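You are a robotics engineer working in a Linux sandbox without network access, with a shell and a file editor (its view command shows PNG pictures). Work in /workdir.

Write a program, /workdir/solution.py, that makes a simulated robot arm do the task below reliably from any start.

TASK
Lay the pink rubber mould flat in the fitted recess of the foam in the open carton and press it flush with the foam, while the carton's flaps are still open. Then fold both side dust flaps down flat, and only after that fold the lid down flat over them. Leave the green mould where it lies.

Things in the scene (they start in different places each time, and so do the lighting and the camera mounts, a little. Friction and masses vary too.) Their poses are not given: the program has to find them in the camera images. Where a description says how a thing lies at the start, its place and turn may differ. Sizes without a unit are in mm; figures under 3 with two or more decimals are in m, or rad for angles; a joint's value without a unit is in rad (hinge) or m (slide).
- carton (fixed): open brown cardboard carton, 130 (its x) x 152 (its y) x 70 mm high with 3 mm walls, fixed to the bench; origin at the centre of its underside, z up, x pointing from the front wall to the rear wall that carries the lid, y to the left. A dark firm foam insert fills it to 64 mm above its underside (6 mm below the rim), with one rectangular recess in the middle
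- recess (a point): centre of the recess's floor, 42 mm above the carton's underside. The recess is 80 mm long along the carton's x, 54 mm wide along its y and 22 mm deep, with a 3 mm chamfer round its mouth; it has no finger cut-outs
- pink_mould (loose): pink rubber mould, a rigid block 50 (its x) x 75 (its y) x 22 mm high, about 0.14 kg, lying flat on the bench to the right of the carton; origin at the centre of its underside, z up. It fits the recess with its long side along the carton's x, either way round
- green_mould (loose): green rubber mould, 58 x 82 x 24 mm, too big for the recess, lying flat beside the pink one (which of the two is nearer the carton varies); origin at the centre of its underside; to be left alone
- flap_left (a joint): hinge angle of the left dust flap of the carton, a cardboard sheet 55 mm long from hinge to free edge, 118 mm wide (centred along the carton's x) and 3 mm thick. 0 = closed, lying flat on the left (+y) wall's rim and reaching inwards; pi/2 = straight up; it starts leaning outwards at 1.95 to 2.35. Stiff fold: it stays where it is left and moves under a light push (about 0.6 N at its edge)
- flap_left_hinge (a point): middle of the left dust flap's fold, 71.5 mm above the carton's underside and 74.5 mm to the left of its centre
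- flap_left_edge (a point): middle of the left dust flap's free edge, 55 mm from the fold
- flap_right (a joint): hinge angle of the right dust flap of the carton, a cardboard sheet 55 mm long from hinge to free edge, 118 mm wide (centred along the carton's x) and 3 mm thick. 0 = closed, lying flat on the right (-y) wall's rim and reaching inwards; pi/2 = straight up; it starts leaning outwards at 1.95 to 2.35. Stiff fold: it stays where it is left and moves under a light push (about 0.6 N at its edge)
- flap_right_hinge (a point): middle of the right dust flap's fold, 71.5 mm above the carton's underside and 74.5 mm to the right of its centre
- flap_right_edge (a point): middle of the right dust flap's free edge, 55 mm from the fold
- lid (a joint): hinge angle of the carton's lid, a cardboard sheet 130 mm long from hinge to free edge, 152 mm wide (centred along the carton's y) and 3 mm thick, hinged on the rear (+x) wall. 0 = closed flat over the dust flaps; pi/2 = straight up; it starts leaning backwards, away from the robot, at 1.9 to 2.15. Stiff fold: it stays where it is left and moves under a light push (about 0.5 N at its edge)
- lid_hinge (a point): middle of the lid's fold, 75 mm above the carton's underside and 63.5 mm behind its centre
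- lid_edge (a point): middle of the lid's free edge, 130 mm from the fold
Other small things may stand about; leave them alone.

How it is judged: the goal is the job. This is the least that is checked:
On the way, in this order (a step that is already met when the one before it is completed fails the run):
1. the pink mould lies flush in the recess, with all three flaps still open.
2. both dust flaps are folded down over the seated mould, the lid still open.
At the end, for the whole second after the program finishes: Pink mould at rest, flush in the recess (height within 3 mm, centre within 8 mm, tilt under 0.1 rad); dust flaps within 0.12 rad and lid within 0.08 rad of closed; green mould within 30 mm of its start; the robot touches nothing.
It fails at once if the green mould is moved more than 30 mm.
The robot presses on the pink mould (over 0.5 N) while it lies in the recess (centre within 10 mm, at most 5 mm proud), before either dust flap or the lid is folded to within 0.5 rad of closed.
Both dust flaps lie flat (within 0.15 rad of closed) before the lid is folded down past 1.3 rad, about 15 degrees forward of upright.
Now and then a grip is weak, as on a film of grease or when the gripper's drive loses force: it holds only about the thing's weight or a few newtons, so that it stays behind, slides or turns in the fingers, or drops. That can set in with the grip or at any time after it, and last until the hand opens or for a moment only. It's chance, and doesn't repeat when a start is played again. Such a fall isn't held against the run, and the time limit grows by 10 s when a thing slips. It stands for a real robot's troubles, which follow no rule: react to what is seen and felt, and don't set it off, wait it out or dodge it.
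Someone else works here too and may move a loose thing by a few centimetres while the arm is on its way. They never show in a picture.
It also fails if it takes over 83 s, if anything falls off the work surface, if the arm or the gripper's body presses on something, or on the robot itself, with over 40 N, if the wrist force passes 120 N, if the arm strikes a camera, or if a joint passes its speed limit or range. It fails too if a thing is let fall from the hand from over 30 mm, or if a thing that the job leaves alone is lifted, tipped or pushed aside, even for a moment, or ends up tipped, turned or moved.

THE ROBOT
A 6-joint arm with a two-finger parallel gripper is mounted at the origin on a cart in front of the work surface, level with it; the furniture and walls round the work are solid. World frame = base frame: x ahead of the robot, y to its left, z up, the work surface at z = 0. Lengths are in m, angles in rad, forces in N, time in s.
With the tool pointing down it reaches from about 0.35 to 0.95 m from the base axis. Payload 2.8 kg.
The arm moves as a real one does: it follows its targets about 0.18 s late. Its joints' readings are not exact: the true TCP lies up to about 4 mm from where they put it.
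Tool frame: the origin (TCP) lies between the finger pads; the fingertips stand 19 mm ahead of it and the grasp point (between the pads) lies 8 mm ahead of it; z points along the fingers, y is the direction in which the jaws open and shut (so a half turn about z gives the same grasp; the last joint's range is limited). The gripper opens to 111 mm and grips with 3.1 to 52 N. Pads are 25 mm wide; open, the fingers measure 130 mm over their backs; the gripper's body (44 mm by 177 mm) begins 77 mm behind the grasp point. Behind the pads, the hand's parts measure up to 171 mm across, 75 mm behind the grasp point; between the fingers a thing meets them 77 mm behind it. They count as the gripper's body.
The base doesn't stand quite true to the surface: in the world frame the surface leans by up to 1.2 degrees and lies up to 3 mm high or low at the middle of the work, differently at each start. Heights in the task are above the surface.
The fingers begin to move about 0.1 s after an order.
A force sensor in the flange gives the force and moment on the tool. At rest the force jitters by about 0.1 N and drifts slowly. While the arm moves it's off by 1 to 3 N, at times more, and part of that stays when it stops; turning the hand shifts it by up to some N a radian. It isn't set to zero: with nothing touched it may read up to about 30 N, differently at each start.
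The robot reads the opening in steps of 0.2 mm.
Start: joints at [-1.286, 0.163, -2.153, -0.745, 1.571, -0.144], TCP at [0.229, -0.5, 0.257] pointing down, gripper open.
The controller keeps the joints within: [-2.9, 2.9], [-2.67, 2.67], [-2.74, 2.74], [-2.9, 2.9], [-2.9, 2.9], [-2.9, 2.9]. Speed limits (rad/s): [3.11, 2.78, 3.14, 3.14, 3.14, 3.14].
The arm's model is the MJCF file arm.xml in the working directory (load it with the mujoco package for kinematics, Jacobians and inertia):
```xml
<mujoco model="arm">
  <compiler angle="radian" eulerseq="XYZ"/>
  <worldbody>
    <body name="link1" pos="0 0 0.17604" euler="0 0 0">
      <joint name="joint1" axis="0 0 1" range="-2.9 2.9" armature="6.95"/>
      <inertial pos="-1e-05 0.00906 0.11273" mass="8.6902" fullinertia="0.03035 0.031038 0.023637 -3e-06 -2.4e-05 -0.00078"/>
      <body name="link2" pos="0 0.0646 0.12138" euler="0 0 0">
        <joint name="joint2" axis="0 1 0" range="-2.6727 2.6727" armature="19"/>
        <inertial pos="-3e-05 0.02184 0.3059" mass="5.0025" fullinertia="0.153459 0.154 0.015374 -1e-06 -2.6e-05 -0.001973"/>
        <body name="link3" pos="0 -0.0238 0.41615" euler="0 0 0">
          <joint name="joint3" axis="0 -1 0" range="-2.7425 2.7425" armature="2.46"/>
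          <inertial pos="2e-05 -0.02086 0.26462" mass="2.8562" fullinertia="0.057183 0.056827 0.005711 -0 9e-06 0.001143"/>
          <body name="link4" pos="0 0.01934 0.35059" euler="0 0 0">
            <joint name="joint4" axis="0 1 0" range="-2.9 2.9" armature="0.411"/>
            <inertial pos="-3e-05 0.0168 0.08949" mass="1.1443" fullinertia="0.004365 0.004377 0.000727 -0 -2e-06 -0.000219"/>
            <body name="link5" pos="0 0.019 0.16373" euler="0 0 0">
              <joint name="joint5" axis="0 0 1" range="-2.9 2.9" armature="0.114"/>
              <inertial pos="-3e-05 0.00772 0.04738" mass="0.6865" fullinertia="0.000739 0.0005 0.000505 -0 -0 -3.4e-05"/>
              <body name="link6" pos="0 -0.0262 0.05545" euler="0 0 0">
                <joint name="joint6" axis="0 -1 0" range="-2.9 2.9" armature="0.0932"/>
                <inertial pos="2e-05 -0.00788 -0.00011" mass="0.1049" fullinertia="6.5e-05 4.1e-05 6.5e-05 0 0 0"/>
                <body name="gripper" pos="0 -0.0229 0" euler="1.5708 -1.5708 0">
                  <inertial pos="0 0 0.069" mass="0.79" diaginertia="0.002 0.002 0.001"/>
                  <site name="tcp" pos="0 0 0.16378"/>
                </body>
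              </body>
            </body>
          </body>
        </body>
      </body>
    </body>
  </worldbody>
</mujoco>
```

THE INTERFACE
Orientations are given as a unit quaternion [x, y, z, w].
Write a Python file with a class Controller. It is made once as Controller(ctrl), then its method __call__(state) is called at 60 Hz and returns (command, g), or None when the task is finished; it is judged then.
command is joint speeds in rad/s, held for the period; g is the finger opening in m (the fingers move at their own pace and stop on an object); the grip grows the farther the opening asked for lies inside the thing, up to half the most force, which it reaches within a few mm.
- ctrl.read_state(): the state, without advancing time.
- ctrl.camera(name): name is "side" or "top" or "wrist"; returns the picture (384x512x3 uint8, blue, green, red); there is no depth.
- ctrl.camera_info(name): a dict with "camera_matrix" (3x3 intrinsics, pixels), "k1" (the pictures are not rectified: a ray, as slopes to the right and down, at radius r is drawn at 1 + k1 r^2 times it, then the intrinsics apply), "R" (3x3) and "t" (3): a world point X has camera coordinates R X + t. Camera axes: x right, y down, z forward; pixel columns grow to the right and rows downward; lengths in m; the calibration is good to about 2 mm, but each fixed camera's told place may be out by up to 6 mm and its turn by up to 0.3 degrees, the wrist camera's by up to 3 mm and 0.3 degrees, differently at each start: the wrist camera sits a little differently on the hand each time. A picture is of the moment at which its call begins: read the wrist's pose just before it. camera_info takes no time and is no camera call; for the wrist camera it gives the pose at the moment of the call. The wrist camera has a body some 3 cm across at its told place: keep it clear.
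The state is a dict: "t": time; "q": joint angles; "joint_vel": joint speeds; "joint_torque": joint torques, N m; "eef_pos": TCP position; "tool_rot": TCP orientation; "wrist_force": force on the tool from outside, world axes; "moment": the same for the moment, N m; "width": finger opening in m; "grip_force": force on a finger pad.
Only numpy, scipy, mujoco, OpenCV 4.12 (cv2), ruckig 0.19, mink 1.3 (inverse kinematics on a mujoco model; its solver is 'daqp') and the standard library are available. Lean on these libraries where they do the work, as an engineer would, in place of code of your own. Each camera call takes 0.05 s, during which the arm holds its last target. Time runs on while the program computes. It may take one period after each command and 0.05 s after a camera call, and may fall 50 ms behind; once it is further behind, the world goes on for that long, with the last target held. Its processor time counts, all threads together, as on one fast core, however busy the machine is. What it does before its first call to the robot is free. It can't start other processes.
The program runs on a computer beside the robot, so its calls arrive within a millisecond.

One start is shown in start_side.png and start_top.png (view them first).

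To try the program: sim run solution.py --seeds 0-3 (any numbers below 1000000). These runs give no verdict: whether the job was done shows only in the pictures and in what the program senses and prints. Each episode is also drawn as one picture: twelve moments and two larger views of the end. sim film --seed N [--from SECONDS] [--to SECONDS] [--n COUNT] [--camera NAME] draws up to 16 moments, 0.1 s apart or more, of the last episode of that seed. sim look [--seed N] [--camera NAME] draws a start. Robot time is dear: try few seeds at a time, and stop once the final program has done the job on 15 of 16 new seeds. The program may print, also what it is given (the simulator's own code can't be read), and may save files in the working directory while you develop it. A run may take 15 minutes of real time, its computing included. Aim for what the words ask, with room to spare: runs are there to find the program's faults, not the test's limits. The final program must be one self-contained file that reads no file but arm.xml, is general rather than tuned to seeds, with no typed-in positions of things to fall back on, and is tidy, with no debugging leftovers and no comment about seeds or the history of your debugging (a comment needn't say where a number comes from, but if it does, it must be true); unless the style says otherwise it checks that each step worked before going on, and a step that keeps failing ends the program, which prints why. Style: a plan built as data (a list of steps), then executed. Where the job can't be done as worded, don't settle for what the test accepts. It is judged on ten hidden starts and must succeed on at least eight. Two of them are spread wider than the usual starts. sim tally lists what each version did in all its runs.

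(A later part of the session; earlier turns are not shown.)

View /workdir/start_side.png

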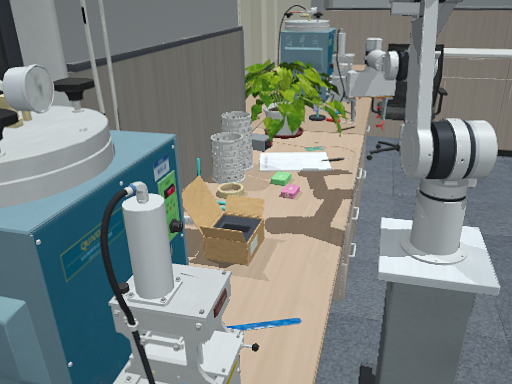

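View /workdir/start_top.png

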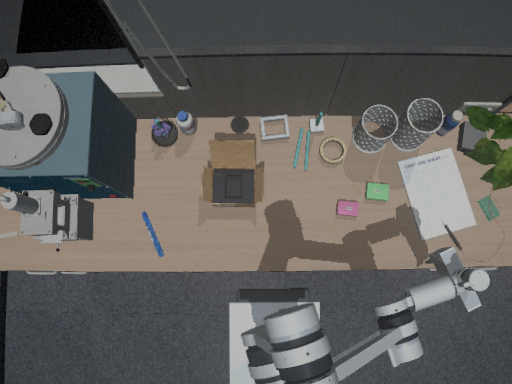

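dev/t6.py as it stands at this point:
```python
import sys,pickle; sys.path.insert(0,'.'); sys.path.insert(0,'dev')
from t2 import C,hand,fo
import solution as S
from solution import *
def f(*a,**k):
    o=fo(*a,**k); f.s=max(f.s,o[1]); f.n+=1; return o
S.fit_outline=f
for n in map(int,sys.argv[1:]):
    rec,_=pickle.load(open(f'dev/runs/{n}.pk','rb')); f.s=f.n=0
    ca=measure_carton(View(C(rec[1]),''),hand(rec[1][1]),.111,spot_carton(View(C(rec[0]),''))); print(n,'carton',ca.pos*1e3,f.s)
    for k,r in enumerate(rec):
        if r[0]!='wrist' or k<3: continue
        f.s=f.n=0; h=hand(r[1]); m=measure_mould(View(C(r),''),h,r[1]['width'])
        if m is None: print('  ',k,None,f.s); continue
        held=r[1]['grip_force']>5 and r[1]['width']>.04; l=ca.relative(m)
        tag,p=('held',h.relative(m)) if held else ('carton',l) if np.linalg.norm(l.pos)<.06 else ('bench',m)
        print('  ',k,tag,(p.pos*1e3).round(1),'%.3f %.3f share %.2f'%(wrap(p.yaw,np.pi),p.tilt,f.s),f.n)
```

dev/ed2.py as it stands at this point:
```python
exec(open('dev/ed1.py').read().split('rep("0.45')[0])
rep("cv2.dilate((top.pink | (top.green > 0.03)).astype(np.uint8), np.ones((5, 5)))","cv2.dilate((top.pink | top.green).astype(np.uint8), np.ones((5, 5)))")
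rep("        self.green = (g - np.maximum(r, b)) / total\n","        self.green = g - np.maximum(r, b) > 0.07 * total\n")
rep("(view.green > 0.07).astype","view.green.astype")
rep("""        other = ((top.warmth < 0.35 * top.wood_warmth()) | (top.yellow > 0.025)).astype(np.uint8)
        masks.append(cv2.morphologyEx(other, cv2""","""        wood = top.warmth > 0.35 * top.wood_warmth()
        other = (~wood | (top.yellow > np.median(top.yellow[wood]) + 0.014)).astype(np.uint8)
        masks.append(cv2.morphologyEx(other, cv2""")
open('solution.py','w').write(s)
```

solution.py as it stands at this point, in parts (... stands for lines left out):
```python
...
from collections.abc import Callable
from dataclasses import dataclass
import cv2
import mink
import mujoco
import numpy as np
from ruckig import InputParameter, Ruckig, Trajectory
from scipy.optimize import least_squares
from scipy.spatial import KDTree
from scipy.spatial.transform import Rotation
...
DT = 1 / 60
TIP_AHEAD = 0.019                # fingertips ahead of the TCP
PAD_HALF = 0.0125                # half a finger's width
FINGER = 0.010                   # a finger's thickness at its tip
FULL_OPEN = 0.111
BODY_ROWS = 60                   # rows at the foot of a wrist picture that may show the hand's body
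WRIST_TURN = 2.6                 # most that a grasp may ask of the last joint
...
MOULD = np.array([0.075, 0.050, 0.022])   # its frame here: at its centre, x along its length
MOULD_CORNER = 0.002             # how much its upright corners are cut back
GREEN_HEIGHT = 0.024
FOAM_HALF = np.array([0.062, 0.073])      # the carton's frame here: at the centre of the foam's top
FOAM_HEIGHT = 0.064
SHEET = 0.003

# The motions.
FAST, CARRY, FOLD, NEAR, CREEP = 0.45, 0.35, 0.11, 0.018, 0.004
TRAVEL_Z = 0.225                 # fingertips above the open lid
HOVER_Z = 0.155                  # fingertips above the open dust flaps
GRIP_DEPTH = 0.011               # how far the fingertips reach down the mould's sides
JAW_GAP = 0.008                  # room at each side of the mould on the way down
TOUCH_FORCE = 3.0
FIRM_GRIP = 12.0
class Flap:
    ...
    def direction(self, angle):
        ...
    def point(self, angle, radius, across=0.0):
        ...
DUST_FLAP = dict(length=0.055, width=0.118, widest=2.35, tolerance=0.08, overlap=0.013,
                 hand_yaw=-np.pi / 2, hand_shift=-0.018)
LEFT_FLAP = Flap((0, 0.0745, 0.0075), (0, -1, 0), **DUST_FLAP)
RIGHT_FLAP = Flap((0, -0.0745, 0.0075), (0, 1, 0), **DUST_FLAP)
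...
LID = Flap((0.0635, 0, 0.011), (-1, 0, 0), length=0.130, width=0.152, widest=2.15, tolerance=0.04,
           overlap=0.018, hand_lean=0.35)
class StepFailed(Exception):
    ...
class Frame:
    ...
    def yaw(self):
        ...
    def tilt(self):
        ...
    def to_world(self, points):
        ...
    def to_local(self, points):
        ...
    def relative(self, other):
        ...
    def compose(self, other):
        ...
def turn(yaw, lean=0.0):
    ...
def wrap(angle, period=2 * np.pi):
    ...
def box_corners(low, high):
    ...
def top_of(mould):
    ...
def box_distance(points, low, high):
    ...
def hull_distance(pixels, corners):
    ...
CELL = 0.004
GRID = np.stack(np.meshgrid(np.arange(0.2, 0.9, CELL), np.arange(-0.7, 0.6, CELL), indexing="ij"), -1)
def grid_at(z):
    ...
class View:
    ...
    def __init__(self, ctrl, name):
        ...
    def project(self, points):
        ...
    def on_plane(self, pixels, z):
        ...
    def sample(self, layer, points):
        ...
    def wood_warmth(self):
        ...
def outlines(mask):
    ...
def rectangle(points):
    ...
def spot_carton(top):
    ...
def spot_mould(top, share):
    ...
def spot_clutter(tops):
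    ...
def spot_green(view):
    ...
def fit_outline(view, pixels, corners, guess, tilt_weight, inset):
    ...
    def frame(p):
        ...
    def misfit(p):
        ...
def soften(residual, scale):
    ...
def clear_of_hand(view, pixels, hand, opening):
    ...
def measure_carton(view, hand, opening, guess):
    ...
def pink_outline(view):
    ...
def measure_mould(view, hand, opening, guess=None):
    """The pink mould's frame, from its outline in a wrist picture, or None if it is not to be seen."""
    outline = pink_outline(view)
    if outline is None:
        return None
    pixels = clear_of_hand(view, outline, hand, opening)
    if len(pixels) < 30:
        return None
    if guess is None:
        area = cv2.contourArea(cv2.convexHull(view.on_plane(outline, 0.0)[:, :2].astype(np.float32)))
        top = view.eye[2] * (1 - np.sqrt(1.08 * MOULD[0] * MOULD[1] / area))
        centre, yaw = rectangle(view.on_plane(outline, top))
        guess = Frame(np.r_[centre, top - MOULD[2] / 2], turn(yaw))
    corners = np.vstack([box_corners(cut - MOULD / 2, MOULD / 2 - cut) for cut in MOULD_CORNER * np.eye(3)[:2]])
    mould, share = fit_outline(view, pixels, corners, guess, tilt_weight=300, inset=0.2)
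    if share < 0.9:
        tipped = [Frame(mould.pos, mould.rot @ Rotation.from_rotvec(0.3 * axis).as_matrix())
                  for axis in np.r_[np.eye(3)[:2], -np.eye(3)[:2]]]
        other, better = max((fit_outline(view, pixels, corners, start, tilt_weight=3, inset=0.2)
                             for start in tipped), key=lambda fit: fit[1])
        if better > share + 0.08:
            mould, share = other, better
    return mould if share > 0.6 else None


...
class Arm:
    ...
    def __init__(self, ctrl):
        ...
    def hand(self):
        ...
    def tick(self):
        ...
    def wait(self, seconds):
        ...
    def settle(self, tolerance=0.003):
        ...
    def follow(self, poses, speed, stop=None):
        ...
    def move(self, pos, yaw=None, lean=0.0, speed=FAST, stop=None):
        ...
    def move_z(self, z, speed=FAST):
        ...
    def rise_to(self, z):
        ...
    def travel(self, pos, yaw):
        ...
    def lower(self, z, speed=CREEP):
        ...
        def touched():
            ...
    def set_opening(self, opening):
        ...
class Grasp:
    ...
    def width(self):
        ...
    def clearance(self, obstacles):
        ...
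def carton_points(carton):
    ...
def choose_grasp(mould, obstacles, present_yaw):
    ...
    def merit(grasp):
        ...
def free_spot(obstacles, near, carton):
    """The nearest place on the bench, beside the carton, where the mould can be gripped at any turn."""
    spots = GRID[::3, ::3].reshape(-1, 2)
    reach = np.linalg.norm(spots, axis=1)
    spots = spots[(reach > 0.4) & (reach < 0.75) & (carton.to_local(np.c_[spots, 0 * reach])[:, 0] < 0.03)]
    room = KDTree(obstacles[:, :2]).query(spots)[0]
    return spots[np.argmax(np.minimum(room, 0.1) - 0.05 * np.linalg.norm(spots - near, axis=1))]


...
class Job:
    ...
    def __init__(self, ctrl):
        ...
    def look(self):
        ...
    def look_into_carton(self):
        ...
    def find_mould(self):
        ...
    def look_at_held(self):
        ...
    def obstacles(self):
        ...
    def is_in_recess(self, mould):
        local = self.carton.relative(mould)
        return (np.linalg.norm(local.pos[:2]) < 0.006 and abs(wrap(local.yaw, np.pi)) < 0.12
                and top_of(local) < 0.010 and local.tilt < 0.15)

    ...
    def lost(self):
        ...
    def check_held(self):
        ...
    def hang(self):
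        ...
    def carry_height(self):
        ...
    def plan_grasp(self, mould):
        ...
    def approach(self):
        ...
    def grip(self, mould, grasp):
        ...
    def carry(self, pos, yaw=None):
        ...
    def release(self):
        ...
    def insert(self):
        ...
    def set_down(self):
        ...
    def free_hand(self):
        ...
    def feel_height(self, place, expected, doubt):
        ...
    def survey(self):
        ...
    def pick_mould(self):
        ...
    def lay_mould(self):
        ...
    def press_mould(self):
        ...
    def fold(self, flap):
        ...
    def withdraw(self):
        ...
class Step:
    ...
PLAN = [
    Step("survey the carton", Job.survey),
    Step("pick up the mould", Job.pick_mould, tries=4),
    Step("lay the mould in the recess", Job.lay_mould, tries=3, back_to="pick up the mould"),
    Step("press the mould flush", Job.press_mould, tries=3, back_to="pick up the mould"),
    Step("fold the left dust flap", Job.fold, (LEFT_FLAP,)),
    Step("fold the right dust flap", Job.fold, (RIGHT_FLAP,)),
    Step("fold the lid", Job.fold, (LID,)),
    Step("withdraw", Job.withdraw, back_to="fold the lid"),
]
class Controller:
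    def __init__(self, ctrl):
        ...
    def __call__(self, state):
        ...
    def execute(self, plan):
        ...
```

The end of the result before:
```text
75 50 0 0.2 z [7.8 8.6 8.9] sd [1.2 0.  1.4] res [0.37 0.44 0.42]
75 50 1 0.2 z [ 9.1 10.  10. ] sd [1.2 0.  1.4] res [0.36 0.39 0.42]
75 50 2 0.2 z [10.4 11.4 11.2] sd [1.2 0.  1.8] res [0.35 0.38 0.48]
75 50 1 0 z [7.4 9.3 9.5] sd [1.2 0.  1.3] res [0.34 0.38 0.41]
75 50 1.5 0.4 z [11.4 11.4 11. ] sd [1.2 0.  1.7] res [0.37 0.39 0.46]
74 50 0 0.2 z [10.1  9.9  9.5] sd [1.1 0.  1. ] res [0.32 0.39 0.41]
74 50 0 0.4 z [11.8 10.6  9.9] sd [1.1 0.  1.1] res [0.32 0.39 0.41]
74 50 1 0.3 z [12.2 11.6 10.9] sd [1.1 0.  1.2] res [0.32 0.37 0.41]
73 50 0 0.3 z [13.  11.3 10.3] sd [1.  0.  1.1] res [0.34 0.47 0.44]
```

```bash
cd /workdir; cat > dev/ed6.py <<'E'
exec(open('dev/ed1.py').read().split('rep("0.45')[0])
between("    mould, share = fit_outline(view, pixels, corners, guess, tilt_weight=300","    return mould if share",'''    level = Frame(guess.pos, turn(guess.yaw))
    mould, share = fit_outline(view, pixels, corners, level, tilt_weight=300, inset=0.2)
    if share < 0.9:
        starts = [guess] + [Frame(mould.pos, mould.rot @ Rotation.from_rotvec(0.3 * axis).as_matrix())
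                            for axis in np.r_[np.eye(3)[:2], -np.eye(3)[:2]]]
        tipped, better = max((fit_outline(view, pixels, corners, start, tilt_weight=3, inset=0.2)
                              for start in starts), key=lambda fit: fit[1])
        if better > share + 0.08 and tipped.tilt > 0.12:
            mould, share = tipped, better
''')
rep('''        return (np.linalg.norm(local.pos[:2]) < 0.006 and abs(wrap(local.yaw, np.pi)) < 0.12
                and top_of(local) < 0.010 and local.tilt < 0.15)''','''        return np.linalg.norm(local.pos[:2]) < 0.006 and abs(wrap(local.yaw, np.pi)) < 0.12 and top_of(local) < 0.009''')
rep('''    spots = spots[(reach > 0.4) & (reach < 0.75) & (carton.to_local(np.c_[spots, 0 * reach])[:, 0] < 0.03)]
''','''    x, y, _ = carton.to_local(np.c_[spots, np.zeros(len(spots))]).T
    spots = spots[(reach > 0.38) & (reach < 0.75) & (y < 0.05) & (x < abs(y) / 4)]
''')
rep("The nearest place on the bench, beside the carton, where the mould can be gripped at any turn.","The nearest place before or to the right of the carton where the mould can be gripped at any turn.")
rep("FAST, CARRY, FOLD, NEAR, CREEP = 0.45, 0.35, 0.11, 0.018, 0.004","FAST, CARRY, FOLD, NEAR, CREEP = 0.45, 0.35, 0.11, 0.018, 0.004   # speeds")
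open('solution.py','w').write(s)
E
python dev/ed6.py; python dev/t6.py 10 11 13 14 | grep -v bench; cat solution.py | sed -n '150,330p'; awk 'length>120' solution.py; python -m pyflakes solution.py
```

```bash
cd /workdir; sed -n '330,820p' solution.py
```

```text
10 carton [537.5511  32.5047  63.4813] 1.0
   6 held [-0.2 -1.1  0.4] -0.000 0.002 share 0.96 1
   12 held [-0.6 -1.2  0.8] -0.000 0.001 share 0.97 1
   13 held [-0.6 -1.2  0.9] 0.001 0.003 share 0.96 1
   15 carton [ -2.3 -12.4   1.7] -0.003 0.601 share 1.00 6
   16 carton [ -2.3 -12.2   0.7] -0.004 0.607 share 1.00 6
   17 carton [ -2.3 -12.3   0.9] -0.008 0.618 share 0.98 6
   19 carton [-2.2 -9.6  0.3] -0.008 0.541 share 0.99 6
   20 carton [-2.1 -9.6 -0.1] -0.009 0.533 share 0.99 6
   21 carton [-1.9 -9.7  0.7] -0.008 0.553 share 0.98 6
   23 carton [-1.7 -6.8  0.3] -0.010 0.486 share 0.98 6
   24 carton [-1.7 -6.7  0.1] -0.010 0.484 share 0.99 6
   25 carton [-1.4 -6.8  0.6] -0.011 0.500 share 0.96 6
11 carton [419.8878 163.6423  61.9989] 1.0
   6 held [-0.2 -1.3  2.8] 0.004 0.003 share 0.96 1
   7 held [-0.2 -1.3  2.9] 0.003 0.008 share 0.98 1
   9 carton [ 1.1  1.1 -3. ] -0.008 0.444 share 0.93 6
   10 carton [ 1.9  1.2 -2.7] -0.006 0.459 share 0.94 6
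   11 carton [ 1.3  1.  -2.1] -0.011 0.455 share 0.90 6
   13 carton [ 1.3  0.3 -2.8] -0.011 0.455 share 0.95 6
   14 carton [ 2.1  0.3 -2.5] -0.007 0.465 share 0.97 6
   15 carton [ 1.5  0.1 -2.2] -0.011 0.451 share 0.89 6
   17 carton [ 1.4  0.2 -3.4] -0.007 0.449 share 0.97 6
   18 carton [ 2.   0.3 -2.9] -0.004 0.453 share 0.99 6
   19 carton [ 1.6  0.  -2.1] -0.010 0.450 share 0.90 6
   21 carton [ 1.6  0.1 -3.1] -0.007 0.456 share 0.91 6
   22 carton [ 2.1  0.3 -2.7] -0.003 0.456 share 0.94 6
   23 carton [ 1.5  0.  -2.2] -0.008 0.446 share 0.88 6
13 carton [419.8853 163.6402  62.0092] 1.0
   6 held [-0.2 -1.2  2.5] 0.001 0.002 share 0.95 1
   7 held [-0.2 -1.2  2.5] 0.001 0.007 share 0.97 1
   9 carton [ 0.8  0.8 -3.2] -0.011 0.437 share 0.95 6
   10 carton [ 2.8  0.2 -3.5] -0.012 0.442 share 1.00 6
   11 carton [ 3.2 -0.2 -3.7] -0.017 0.462 share 0.99 6
   12 held [-8.8 -1.2 -7.1] -1.558 0.448 share 1.00 6
   13 held [-8.8 -1.2 -7.3] -1.559 0.455 share 1.00 6
   18 held [-0.2 -1.3  2.2] 0.002 0.001 share 0.94 1
   19 held [-0.2 -1.3  2.4] 0.003 0.004 share 0.92 1
   20 held [ 0.3 -1.3  3.6] 0.005 0.005 share 0.94 1
   21 carton [ -1.4   1.3 -12.9] 0.000 0.003 share 1.00 1
   22 None 0
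14 carton [509.7692 215.4346  64.8139] 1.0
   6 held [-1.1 -1.  -3.6] 0.003 0.002 share 0.92 6
   7 held [-0.9 -1.1 -3.4] 0.003 0.003 share 0.92 6
   8 carton [ -1.2   0.6 -14. ] -0.002 0.186 share 0.94 6
   10 carton [ -0.7   0.7 -12.2] -0.005 0.268 share 0.99 6
   11 carton [  0.9   0.8 -14. ] -0.001 0.002 share 0.99 1
   12 carton [  2.1   1.3 -12.6] -0.000 0.001 share 1.00 1
   13 None 0

def grid_at(z):
    return np.dstack([GRID, np.full(GRID.shape[:2], z)])


class View:
    """A picture, its camera model and its colour measures."""

    def __init__(self, ctrl, name):
        info = ctrl.camera_info(name)
        self.K, self.R, self.t = (np.array(info[key], float) for key in ("camera_matrix", "R", "t"))
        self.k1 = info["k1"]
        self.eye = -self.R.T @ self.t
        b, g, r = cv2.split(cv2.GaussianBlur(ctrl.camera(name).astype(np.float32), (0, 0), 0.6))
        total = b + g + r + 10
        self.warmth = (r - b) / total        # wood and cardboard are warm, the foam is not
        self.yellow = (g - (r + b) / 2) / total
        self.green = g - np.maximum(r, b) > 0.07 * total
        self.magenta = (r + b) / 2 - g
        self.pink = (self.magenta > np.minimum(0.05 * total, 25)) & (r > 0.9 * b) & (b > g)

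    def project(self, points):
        c = points @ self.R.T + self.t
        s = c[..., :2] / c[..., 2:]
        return s * (1 + self.k1 * (s * s).sum(-1, keepdims=True)) * self.K.diagonal()[:2] + self.K[:2, 2]

    def on_plane(self, pixels, z):
        slopes = cv2.undistortPoints(pixels.reshape(-1, 1, 2).astype(float), self.K, np.array([self.k1, 0, 0, 0]))
        rays = np.c_[slopes[:, 0], np.ones(len(slopes))] @ self.R
        return self.eye + rays * (z - self.eye[2]) / rays[:, 2:]

    def sample(self, layer, points):
        """A layer's values at a 2-D array of world points."""
        return cv2.remap(layer.astype(np.float32), self.project(points).astype(np.float32), None,
                         cv2.INTER_LINEAR, borderMode=cv2.BORDER_REPLICATE)

    def wood_warmth(self):
        return np.median(self.warmth[self.warmth > 0.04])


def outlines(mask):
    return list(cv2.findContours(mask.astype(np.uint8), cv2.RETR_LIST, cv2.CHAIN_APPROX_NONE)[0])


def rectangle(points):
    """Centre and yaw of the long side of the smallest rectangle round points in a plane."""
    box = cv2.boxPoints(cv2.minAreaRect(points[:, :2].astype(np.float32))).astype(float)
    side = max(box[1] - box[0], box[2] - box[1], key=np.linalg.norm)
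    return box.mean(0), wrap(np.arctan2(side[1], side[0]), np.pi)


def spot_carton(top):
    """The carton, roughly: the best match of a grey rectangle of the foam's size in a warm border."""
    grey = np.clip(1.5 - 2 * top.sample(top.warmth, grid_at(FOAM_HEIGHT)) / top.wood_warmth(), 0, 1)
    patch = np.stack(np.meshgrid(*[np.arange(-28, 29) * CELL] * 2, indexing="ij"), -1)
    matches = []
    for yaw in np.linspace(-0.75, 0.75, 21):
        d = box_distance(patch @ turn(yaw)[:2, :2], -FOAM_HALF, FOAM_HALF)
        inner, border = d < 0, (d > 0) & (d < 0.016)
        score = cv2.filter2D(grey, -1, (inner / inner.sum() - border / border.sum()).astype(np.float32))
        matches.append((score.max(), yaw, *GRID.reshape(-1, 2)[score.argmax()]))
    score, yaw, x, y = max(matches)
    if score < 0.4:
        raise StepFailed("no open carton in the top picture")
    return Frame(np.array([x, y, FOAM_HEIGHT]), turn(yaw))


def spot_mould(top, share):
    """The pink mould, roughly, or None if less than this share of it shows."""
    blobs = outlines(top.sample(top.pink, grid_at(MOULD[2])) > 0.5)
    blob = max(blobs, key=cv2.contourArea, default=None)
    if blob is None or cv2.contourArea(blob) * CELL ** 2 < share * MOULD[0] * MOULD[1]:
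        return None
    centre, yaw = rectangle(GRID[blob[:, 0, 1], blob[:, 0, 0]])
    return Frame(np.r_[centre, MOULD[2] / 2], turn(yaw))


def spot_clutter(tops):
    """Points that things other than the moulds may fill, from top pictures with the arm in different places.

    A thing can reach a height only if the whole column under it hides the wood.
    """
    filled, points, masks = True, [], []
    for top in tops:
        moulds = cv2.dilate((top.pink | top.green).astype(np.uint8), np.ones((5, 5)))
        wood = top.warmth > 0.35 * top.wood_warmth()
        other = (~wood | (top.yellow > np.median(top.yellow[wood]) + 0.014)).astype(np.uint8)
        masks.append(cv2.morphologyEx(other, cv2.MORPH_CLOSE, np.ones((3, 3))) > moulds)
    for z in (0.01, 0.05, 0.10, 0.14, 0.18):
        grid = grid_at(z)
        for top, mask in zip(tops, masks):
            filled = filled & (top.sample(mask, grid) > 0.5)
        if z == 0.10:            # thin streaks come from low things that lie along the line of sight
            filled = cv2.morphologyEx(filled.astype(np.uint8), cv2.MORPH_OPEN, np.ones((5, 5))) > 0
        points.append(grid[filled])
    return np.vstack(points)


def spot_green(view):
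    """Points on the top of the green mould, or of anything else that is green."""
    mask = cv2.morphologyEx(view.green.astype(np.uint8), cv2.MORPH_OPEN, np.ones((5, 5)))
    blobs = outlines(mask)
    return view.on_plane(np.vstack(blobs), GREEN_HEIGHT) if blobs else np.empty((0, 3))


def fit_outline(view, pixels, corners, guess, tilt_weight, inset):
    """Fit a convex shape to pixels that lie inset inside its outline; returns its frame and the share that fit."""
    def frame(p):
        return Frame(guess.pos + p[:3], Rotation.from_rotvec(p[3:]).as_matrix() @ guess.rot)

    def misfit(p):
        return hull_distance(pixels, view.project(frame(p).to_world(corners))) + inset

    p = np.zeros(6)
    for scale in (4.0, 0.8):
        p = least_squares(lambda p: np.r_[soften(misfit(p), scale), tilt_weight * p[3:5]], p,
                          x_scale=[1e-3] * 3 + [0.02] * 3, xtol=1e-4, ftol=1e-4, max_nfev=25).x
    return frame(p), np.mean(np.abs(misfit(p)) < 1.5)


def soften(residual, scale):
    """Residuals whose squares give the Cauchy loss."""
    return np.sign(residual) * scale * np.sqrt(np.log1p((residual / scale) ** 2))


def clear_of_hand(view, pixels, hand, opening):
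    """The outline pixels that are neither at the picture's border nor at the hand."""
    height, width = view.pink.shape
    keep = box_distance(pixels, [2, 2], [width - 3, height - BODY_ROWS]) < 0
    for side in (-1, 1):
        finger = box_corners([-PAD_HALF, side * opening / 2, 0], [PAD_HALF, side * (opening / 2 + 0.016), 0.08])
        keep &= hull_distance(pixels, view.project(hand.to_world(finger))) > 10
    return pixels[keep]


def measure_carton(view, hand, opening, guess):
    """The carton's frame, from the foam's outline in a wrist picture."""
    corners = box_corners(np.r_[-FOAM_HALF, 0], np.r_[FOAM_HALF, 0])[::2]
    expected = view.project(guess.to_world(corners))
    blobs = [blob for blob in outlines(view.warmth < 0.5 * view.wood_warmth()) if len(blob) > 200]
    pixels = np.vstack(blobs)[::2, 0].astype(float) if blobs else np.empty((0, 2))
    pixels = clear_of_hand(view, pixels[np.abs(hull_distance(pixels, expected)) < 30], hand, opening)
    if len(pixels) < 200:
        raise StepFailed("the foam's outline is not in the wrist picture")
    carton, share = fit_outline(view, pixels, corners, guess, tilt_weight=1000, inset=0.5)
    if share < 0.6:
        raise StepFailed(f"the foam's outline fits its shape only by {share:.0%}")
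    return Frame(carton.pos, turn(carton.yaw))


def pink_outline(view):
    """Pixels on the pink mould's outline, or None.

    Sharp edges are used, because in strong light the mould's colour glows onto the dark foam.
    """
    blob = max(outlines(view.pink), key=cv2.contourArea, default=None)
    if blob is None or cv2.contourArea(blob) < 800:
        return None
    region = cv2.drawContours(np.zeros(view.pink.shape, np.uint8), [blob], 0, 1, cv2.FILLED)
    level = np.percentile(view.magenta[region > 0], 90)
    edges = cv2.Canny(np.clip(view.magenta * 100 / level + 50, 0, 255).astype(np.uint8), 55, 100, L2gradient=True)
    strong = cv2.dilate(((view.magenta > 0.35 * level) & (region > 0)).astype(np.uint8), np.ones((5, 5)))
    pixels = np.argwhere(edges & strong)[:, ::-1].astype(float)
    return pixels[hull_distance(pixels, pixels) > -2] if len(pixels) > 100 else None


def measure_mould(view, hand, opening, guess=None):
    """The pink mould's frame, from its outline in a wrist picture, or None if it is not to be seen."""
    outline = pink_outline(view)
    if outline is None:
        return None
    pixels = clear_of_hand(view, outline, hand, opening)
    if len(pixels) < 30:
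        return None
    if guess is None:
        area = cv2.contourArea(cv2.convexHull(view.on_plane(outline, 0.0)[:, :2].astype(np.float32)))
        top = view.eye[2] * (1 - np.sqrt(1.08 * MOULD[0] * MOULD[1] / area))
        centre, yaw = rectangle(view.on_plane(outline, top))
        guess = Frame(np.r_[centre, top - MOULD[2] / 2], turn(yaw))
    corners = np.vstack([box_corners(cut - MOULD / 2, MOULD / 2 - cut) for cut in MOULD_CORNER * np.eye(3)[:2]])
    level = Frame(guess.pos, turn(guess.yaw))
```

```text
    level = Frame(guess.pos, turn(guess.yaw))
    mould, share = fit_outline(view, pixels, corners, level, tilt_weight=300, inset=0.2)
    if share < 0.9:
        starts = [guess] + [Frame(mould.pos, mould.rot @ Rotation.from_rotvec(0.3 * axis).as_matrix())
                            for axis in np.r_[np.eye(3)[:2], -np.eye(3)[:2]]]
        tipped, better = max((fit_outline(view, pixels, corners, start, tilt_weight=3, inset=0.2)
                              for start in starts), key=lambda fit: fit[1])
        if better > share + 0.08 and tipped.tilt > 0.12:
            mould, share = tipped, better
    return mould if share > 0.6 else None


# ---------------------------------------------------------------- the arm

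class Arm:
    """Cartesian motions, as generators that yield one command per period."""

    def __init__(self, ctrl):
        model = mujoco.MjModel.from_xml_path("arm.xml")
        self.config = mink.Configuration(model)
        self.task = mink.FrameTask("tcp", "site", position_cost=1.0, orientation_cost=0.3)
        speeds = {model.joint(i).name: 2.2 for i in range(model.njnt)}
        self.limits = [mink.ConfigurationLimit(model), mink.VelocityLimit(model, speeds)]
        self.state = ctrl.read_state()
        self.config.update(np.array(self.state["q"]))
        self.pose = np.r_[self.hand.pos, self.hand.yaw, 0.0]
        self.opening = FULL_OPEN

    @property
    def hand(self):
        """The measured hand: origin between the fingertips, x to the camera, z up the fingers."""
        rot = Rotation.from_quat(self.state["tool_rot"]).as_matrix() * [1, -1, -1]
        return Frame(self.state["eef_pos"] - TIP_AHEAD * rot[:, 2], rot)

    def tick(self):
        rot = turn(*self.pose[3:])
        self.task.set_target(mink.SE3.from_rotation_and_translation(
            mink.SO3.from_matrix(rot * [1, -1, -1]), self.pose[:3] + TIP_AHEAD * rot[:, 2]))
        speeds = mink.solve_ik(self.config, [self.task], DT, "daqp", damping=1e-8, limits=self.limits)
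        self.config.integrate_inplace(speeds, DT)
        yield speeds, self.opening

    def wait(self, seconds):
        for _ in range(round(seconds / DT)):
            yield from self.tick()

    def settle(self, tolerance=0.003):
        """Wait until the hand has caught up with its target and is nearly still."""
        for _ in range(round(1.2 / DT)):
            if (np.linalg.norm(self.hand.pos - self.pose[:3]) < tolerance
                    and np.abs(self.state["joint_vel"]).max() < 0.02):
                return
            yield from self.tick()

    def follow(self, poses, speed, stop=None):
        """Pass through poses; returns True if the test stop cut the motion short."""
        path = np.vstack([self.pose, poses])
        steps = np.linalg.norm(np.diff(path, axis=0) * [1, 1, 1, 0.25, 0.25], axis=1)
        marks = np.r_[0, np.cumsum(steps + 1e-7)]
        request, profile = InputParameter(1), Trajectory(1)
        request.target_position = [marks[-1]]
        request.max_velocity, request.max_acceleration, request.max_jerk = [speed], [1.3], [12.0]
        Ruckig(1).calculate(request, profile)
        for t in np.arange(DT, profile.duration + DT, DT):
            s = profile.at_time(min(t, profile.duration))[0][0]
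            self.pose = np.array([np.interp(s, marks, column) for column in path.T])
            yield from self.tick()
            if stop and stop():
                return True
        return False

    def move(self, pos, yaw=None, lean=0.0, speed=FAST, stop=None):
        return (yield from self.follow([[*pos, self.pose[3] if yaw is None else yaw, lean]], speed, stop))

    def move_z(self, z, speed=FAST):
        yield from self.move([*self.pose[:2], z], lean=self.pose[4], speed=speed)

    def rise_to(self, z):
        if z > self.pose[2]:
            yield from self.move_z(z)

    def travel(self, pos, yaw):
        """Go to a place, over the top of everything unless it is close by."""
        if np.linalg.norm(pos[:2] - self.pose[:2]) > 0.07:
            yield from self.rise_to(TRAVEL_Z)
        yield from self.move([*pos[:2], max(self.pose[2], pos[2])], yaw)
        yield from self.move_z(pos[2])

    def lower(self, z, speed=CREEP):
        """Go down to z or to a touch, from which it backs off; returns the height of the touch, or None."""
        yield from self.settle()
        readings = []
        for _ in range(6):
            readings.append(self.state["wrist_force"][2])
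            yield from self.tick()
        rest = np.mean(readings)

        def touched():
            return self.state["wrist_force"][2] - rest > TOUCH_FORCE

        if not (yield from self.move([*self.pose[:2], z], speed=speed, stop=touched)):
            for _ in range(12):
                if touched():
                    break
                yield from self.tick()
            else:
                return None
        # The target runs ahead of the hand, so it is taken back at once to keep the force low.
        height = self.hand.pos[2]
        self.pose[2] = height + 0.002
        for period in range(round(1 / DT)):
            if period * DT > 0.25:
                if not touched():
                    break
                self.pose[2] += CREEP * DT
            yield from self.tick()
        return height

    def set_opening(self, opening):
        """Move the fingers and wait until they arrive or stop."""
        self.opening = opening
        widths = []
        while len(widths) < 20 or abs(widths[-1] - widths[-8]) > 0.0004:
            widths.append(self.state["width"])
            if abs(widths[-1] - opening) < 0.001:
                return
            yield from self.tick()


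# ---------------------------------------------------------------- choosing a grasp

@dataclass
class Grasp:
    pos: np.ndarray
    yaw: float
    by_ends: bool

    @property
    def width(self):
        return MOULD[0] if self.by_ends else MOULD[1]

    def clearance(self, obstacles):
        """Distance from obstacle points to the room that the hand sweeps on its way down."""
        points = Frame(self.pos, turn(self.yaw)).to_local(obstacles)
        jaws = self.width / 2 + JAW_GAP + FINGER
        parts = [([-PAD_HALF, -jaws, 0], [PAD_HALF, jaws, 1]),
                 ([-0.022, -0.089, 0.085], [0.022, 0.089, 1]),
                 ([0, -0.02, 0.14], [0.09, 0.02, 1])]
        return min(box_distance(points, low, high).min(initial=1.0) for low, high in parts)


def carton_points(carton):
    """Points on the rim and wherever the open flaps and lid may be."""
    return carton.to_world([flap.point(angle, radius, across)
                            for flap in (LEFT_FLAP, RIGHT_FLAP, LID)
                            for angle in np.linspace(1.9, flap.widest, 4)
                            for radius in np.linspace(0, flap.length, 7)
                            for across in np.linspace(-flap.width / 2, flap.width / 2, 15)])


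def choose_grasp(mould, obstacles, present_yaw):
    """A grasp on upright faces with room for the hand: by preference across the mould's width, at its middle."""
    downhill = np.r_[mould.rot[:2, 2], 0] * np.sign(mould.rot[2, 2])
    middle = mould.pos + [0, 0, MOULD[2] / 2 - GRIP_DEPTH] - 0.02 * downhill
    obstacles = obstacles[np.linalg.norm(obstacles[:, :2] - middle[:2], axis=1) < 0.15]
    bearing = np.arctan2(middle[1], middle[0])
    grasps = []
    for quarter in range(4):
        yaw = bearing + wrap(mould.yaw + quarter * np.pi / 2 - bearing)
        by_ends = quarter % 2 == 1
        if abs(yaw - bearing) < WRIST_TURN:
            reach = 0.008 if by_ends else 0.015
            grasps += [Grasp(middle + shift * turn(yaw)[:, 0], yaw, by_ends) for shift in (0, -reach, reach)]

    def merit(grasp):
        room = grasp.clearance(obstacles)
        slant = abs(mould.rot[2, 0 if grasp.by_ends else 1])
        return (min(room, 0.007) + 0.05 * min(room, 0.02) - 0.004 * grasp.by_ends - 0.15 * max(slant - 0.15, 0)
                - 0.1 * np.linalg.norm(grasp.pos - middle) - 0.0002 * abs(grasp.yaw - present_yaw))

    return max(grasps, key=merit)


def free_spot(obstacles, near, carton):
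    """The nearest place before or to the right of the carton where the mould can be gripped at any turn."""
    spots = GRID[::3, ::3].reshape(-1, 2)
    reach = np.linalg.norm(spots, axis=1)
    x, y, _ = carton.to_local(np.c_[spots, np.zeros(len(spots))]).T
    spots = spots[(reach > 0.38) & (reach < 0.75) & (y < 0.05) & (x < abs(y) / 4)]
    room = KDTree(obstacles[:, :2]).query(spots)[0]
    return spots[np.argmax(np.minimum(room, 0.1) - 0.05 * np.linalg.norm(spots - near, axis=1))]


# ---------------------------------------------------------------- the steps

class Job:
    """What is known about the scene, and the steps, each of which checks its own result."""

    def __init__(self, ctrl):
        self.ctrl = ctrl
        self.arm = Arm(ctrl)
        self.home = self.arm.pose.copy()
        self.carton = None
        self.fixtures = None     # obstacle points of the carton
        self.clutter = None      # obstacle points of other things
        self.green = None        # obstacle points of the green mould
        self.grasp = None        # the grasp by which the mould is held, if it is
        self.in_hand = None      # the held mould's frame relative to the hand
        self.packed = None       # the mould's frame in the recess
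        self.foam_z = None       # height at which the fingertips touch the foam

    # Looking.

    def look(self):
        """A wrist picture from rest, with the hand's frame and opening."""
        yield from self.arm.settle()
        return View(self.ctrl, "wrist"), self.arm.hand, self.arm.state["width"]

    def look_into_carton(self):
        yield from self.arm.travel(self.carton.to_world([-0.05, 0, HOVER_Z - FOAM_HEIGHT]), self.carton.yaw)
        return (yield from self.look())

    def find_mould(self):
        """The mould's rough frame; if the arm hides it from the top camera, the wrist camera is tried."""
        top = View(self.ctrl, "top")
        mould = spot_mould(top, 0.75)
        if mould is None:
            yield from self.arm.rise_to(HOVER_Z)
            mould = measure_mould(*(yield from self.look()))
        if mould is None:
            yield from self.arm.travel(self.home[:3], self.home[3])
            yield from self.arm.settle()
            top = View(self.ctrl, "top")
            mould = spot_mould(top, 0.15)
        if mould is None:
            raise StepFailed("no camera sees the pink mould")
        green = spot_green(top)
        self.green = green if self.green is None else np.vstack([self.green, green])
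        return mould

    def look_at_held(self):
        """Measure how the mould sits in the hand."""
        view, hand, opening = yield from self.look()
        self.check_held()
        mould = measure_mould(view, hand, opening, hand.compose(self.in_hand))
        if mould is None:
            raise StepFailed("the mould is not seen to sit in the hand")
        self.in_hand = hand.relative(mould)

    def obstacles(self):
        return np.vstack([self.fixtures, self.clutter, self.green])

    def is_in_recess(self, mould):
        local = self.carton.relative(mould)
        return np.linalg.norm(local.pos[:2]) < 0.006 and abs(wrap(local.yaw, np.pi)) < 0.12 and top_of(local) < 0.009

    # Handling the mould.

    def lost(self):
        return self.arm.state["width"] < self.grasp.width - 0.006

    def check_held(self):
        if self.lost():
            raise StepFailed("the mould slipped out of the hand")

    def hang(self):
        """How far the held mould reaches below the fingertips."""
        return -self.in_hand.to_world(box_corners(-MOULD / 2, MOULD / 2))[:, 2].min()

    def carry_height(self):
        """Height of the fingertips at which the held mould clears the dust flaps."""
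        return self.carton.pos[2] + LEFT_FLAP.hinge[2] + LEFT_FLAP.length + 0.018 + self.hang()

    def plan_grasp(self, mould):
        grasp = choose_grasp(mould, self.obstacles(), self.arm.pose[3])
        if box_distance(self.carton.to_local(grasp.pos)[:2], -FOAM_HALF, FOAM_HALF) < 0:
            grasp.pos[2] = max(grasp.pos[2], self.carton.pos[2] + 0.003)
        self.arm.opening = grasp.width + 2 * JAW_GAP
        return grasp

    def approach(self):
        """Bring the open fingers just above the mould; returns it and the grasp, which is None if it is packed."""
        arm = self.arm
        grasp = self.plan_grasp((yield from self.find_mould()))
        yield from arm.travel(np.r_[grasp.pos[:2] - 0.015 * turn(grasp.yaw)[:2, 0], HOVER_Z], grasp.yaw)
        mould = None
        for _ in range(6):
            view, hand, opening = yield from self.look()
            green = spot_green(view)
            if len(green):
                self.green = green if mould is None else np.vstack([self.green, green])
            mould = measure_mould(view, hand, opening, mould) or measure_mould(view, hand, opening)
            if mould is None or mould.tilt > 0.9:
                raise StepFailed("the wrist camera does not see the mould lying flat")
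            if self.is_in_recess(mould):
                return mould, None
            grasp = self.plan_grasp(mould)
            if grasp.clearance(np.vstack([self.fixtures, self.green])) < -0.01:
                raise StepFailed("there is no room for the hand at the mould")
            above = np.r_[grasp.pos[:2], top_of(mould) + 0.025]
            aside = np.linalg.norm(above[:2] - arm.pose[:2]) + 0.05 * abs(grasp.yaw - arm.pose[3])
            if aside < 0.006 and abs(above[2] - arm.pose[2]) < 0.015:
                return mould, grasp
            yield from arm.rise_to(HOVER_Z)
            yield from arm.travel(above, grasp.yaw)
        raise StepFailed("the mould does not stay in one place")

    def grip(self, mould, grasp):
        """Grip the mould by its top half and see that it follows a small lift."""
        arm = self.arm
        yield from arm.move([*grasp.pos[:2], top_of(mould) + 0.006], grasp.yaw)
        yield from arm.set_opening(grasp.width + 2 * JAW_GAP)
        touch = yield from arm.lower(grasp.pos[2], NEAR)
        if touch is not None and touch > grasp.pos[2] + GRIP_DEPTH / 2:
            raise StepFailed("the fingers met something on the way down to the mould")
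        yield from arm.set_opening(grasp.width - 0.012)
        self.grasp, self.in_hand = grasp, arm.hand.relative(mould)
        if abs(arm.state["width"] - grasp.width) > 0.004 or arm.state["grip_force"] < FIRM_GRIP:
            yield from self.release()
            raise StepFailed("the fingers have no firm grip on the mould")
        yield from self.look_at_held()
        gripped, height = self.in_hand, arm.pose[2]
        yield from arm.move_z(height + 0.018)
        yield from self.look_at_held()
        slide = gripped.pos[2] - self.in_hand.pos[2]
        if slide > 0.004:
            yield from arm.move_z(height + slide + 0.004)
            yield from self.release()
            raise StepFailed("the mould slides in the fingers")

    def carry(self, pos, yaw=None):
        """Move with the mould in the hand, stopping if it drops."""
        yield from self.arm.move(pos, yaw, speed=CARRY, stop=self.lost)
        self.check_held()

    def release(self):
        arm = self.arm
        yield from arm.set_opening(max(self.grasp.width, arm.state["width"]) + JAW_GAP)
        self.grasp = None
        yield from arm.move_z(arm.pose[2] + 0.03)

    def insert(self):
        """Carry the mould in over a dust flap and lower it into the recess as far as the fingers allow."""
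        arm, carton = self.arm, self.carton
        x, y, _ = carton.to_local(arm.pose[:3])
        if box_distance(np.array([x, y]), -FOAM_HALF, FOAM_HALF) > 0:
            height = self.carry_height()
            yield from self.carry([*arm.pose[:2], height])
            if x > abs(y) / 4:   # the straight way would graze the lid
                yield from self.carry([*carton.to_world([0.01, np.sign(y) * 0.14, 0])[:2], height], carton.yaw)
            yield from self.carry([*carton.pos[:2], height], carton.yaw)
        yield from self.carry(carton.to_world([0, 0, 0.036]), carton.yaw)
        yield from self.look_at_held()
        if self.in_hand.tilt > 0.25:
            raise StepFailed("the mould has turned in the fingers")
        yaw, hang = carton.yaw - wrap(self.in_hand.yaw, np.pi), self.hang()
        centre = carton.pos[:2] - (turn(yaw) @ self.in_hand.pos)[:2]
        yield from self.carry([*centre, carton.pos[2] + hang + 0.004], yaw)
        yield from arm.settle(0.0008)
        touch = yield from arm.lower(carton.pos[2] - 0.007, 1.5 * CREEP)
        if touch is not None and touch - carton.pos[2] < hang / 2 and not self.lost():
            self.foam_z = touch  # the mould is in, so it was the fingertips that touched
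        yield from self.release()

    def set_down(self):
        """Put the held mould on a free part of the bench."""
        arm = self.arm
        spot = free_spot(self.obstacles(), arm.pose[:2], self.carton)
        rest = self.carton.pos[2] - FOAM_HEIGHT + self.hang()
        yield from self.carry([*arm.pose[:2], self.carry_height()])
        yield from self.carry([*spot, self.carry_height()])
        yield from self.carry([*spot, rest + 0.012])
        yield from arm.lower(rest - 0.008, 2 * CREEP)
        yield from self.release()

    def free_hand(self):
        """After a failed step: leave nothing in the hand."""
        if self.grasp and not self.lost():
            try:
                yield from self.set_down()
            except StepFailed as failure:
                print(f"set the mould down: {failure}")
        if self.grasp:
            self.grasp = None
            yield from self.arm.wait(0.3)
        yield from self.arm.rise_to(HOVER_Z)

    def feel_height(self, place, expected, doubt):
        """Touch down with the shut fingers; returns the height of the touch, or None."""
        yield from self.arm.travel(np.r_[place[:2], expected + doubt + 0.001], self.carton.yaw)
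        touch = yield from self.arm.lower(expected - doubt)
        yield from self.arm.move_z(expected + 0.02)
        return touch

    # The steps of the plan.

    def survey(self):
        first = View(self.ctrl, "top")
        self.carton = self.carton or spot_carton(first)
        self.carton = measure_carton(*(yield from self.look_into_carton()), self.carton)
        self.fixtures = carton_points(self.carton)
        clutter = spot_clutter([first, View(self.ctrl, "top")])
        self.clutter = clutter[np.abs(self.carton.to_local(clutter)[:, :2]).max(1) > 0.15]

    def pick_mould(self):
        """Ends with the mould held level across its width, unless it already lies in the recess."""
        for _ in range(3):
            mould, grasp = yield from self.approach()
            if grasp is None:
                return
            yield from self.grip(mould, grasp)
            if not grasp.by_ends and self.in_hand.tilt < 0.2:
                return
            yield from self.set_down()
        raise StepFailed("the mould cannot be gripped level across its width")

    def lay_mould(self):
        if self.grasp:
            yield from self.insert()
        self.arm.opening = 0.0
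        self.packed = measure_mould(*(yield from self.look_into_carton()))
        if self.packed is None or not self.is_in_recess(self.packed):
            self.foam_z = None
            raise StepFailed("the mould is not seen in the recess")

    def press_mould(self):
        """Press on the mould's middle; it is flush if its top is felt at the foam's height."""
        carton, mould = self.carton, self.packed
        if self.foam_z is None:
            self.foam_z = yield from self.feel_height(carton.to_world([0, 0.044, 0]), carton.pos[2], 0.007)
            if self.foam_z is None:
                raise StepFailed("the foam is not felt where it is seen")
        proud = max(top_of(mould) - carton.pos[2], 0.0)
        touch = yield from self.feel_height(mould.pos, self.foam_z, 0.003 + proud)
        if touch is None or abs(touch - self.foam_z) > 0.002:
            self.foam_z = None
            raise StepFailed("the mould is not flush with the foam")

    def fold(self, flap):
        """Take the sheet round its fold with the shut fingers, and feel that it lies flat."""
        arm = self.arm
        carton = Frame(np.r_[self.carton.pos[:2], self.foam_z], self.carton.rot)
        radius = flap.length - flap.overlap
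        poses = []
        for angle in np.linspace(flap.widest + 0.012 / flap.length, 0.004 / radius, 40):
            lean = flap.hand_lean * np.clip(angle - 0.4, 0, 1)
            finger = np.pi / 2 - lean
            # The fingers' flank carries the edge; once the sheet is past them, their tips push on its face.
            corner = (flap.point(angle, flap.length) - flap.direction(min(angle, finger)) * flap.overlap
                      + flap.direction(angle + np.pi / 2) * SHEET / 2)
            tip = corner + flap.direction(finger + np.pi / 2) * PAD_HALF + [flap.hand_shift, 0, 0]
            poses.append([*carton.to_world(tip), carton.yaw + flap.hand_yaw, lean])
        start = poses[0]
        yield from arm.rise_to(carton.pos[2] + flap.hinge[2] + flap.length + 0.02)
        yield from arm.move([*start[:2], arm.pose[2]], *start[3:])
        yield from arm.move_z(start[2], CARRY)
        yield from arm.settle(0.005)
        yield from arm.follow(poses, FOLD)
        closed = carton.pos[2] + flap.hinge[2] + SHEET / 2
        touch = yield from arm.lower(closed - 0.004)
        if touch is None or touch - closed > flap.tolerance * radius:
            raise StepFailed("it is not felt to lie flat")

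    def withdraw(self):
        """Rise clear of the carton and see that the lid covers the gap between the dust flaps."""
        view, _, _ = yield from self.look_into_carton()
        gap = np.stack(np.meshgrid(np.linspace(-0.056, 0.056, 30), np.linspace(-0.015, 0.015, 8), 0), -1)[:, :, 0]
        gap = self.carton.to_world(gap)
        covered = (view.sample(view.warmth, gap) > 0.5 * view.wood_warmth()) & (view.sample(view.pink, gap) < 0.5)
        if covered.mean() < 0.9:
            raise StepFailed("the lid is not seen to cover the carton")


# ---------------------------------------------------------------- the plan

@dataclass(frozen=True)
class Step:
    name: str
    action: Callable
    args: tuple = ()
    tries: int = 2
    back_to: str = ""            # the step to go on from after a failure, if not this one


PLAN = [
    Step("survey the carton", Job.survey),
    Step("pick up the mould", Job.pick_mould, tries=4),
    Step("lay the mould in the recess", Job.lay_mould, tries=3, back_to="pick up the mould"),
    Step("press the mould flush", Job.press_mould, tries=3, back_to="pick up the mould"),
    Step("fold the left dust flap", Job.fold, (LEFT_FLAP,)),
    Step("fold the right dust flap", Job.fold, (RIGHT_FLAP,)),
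```

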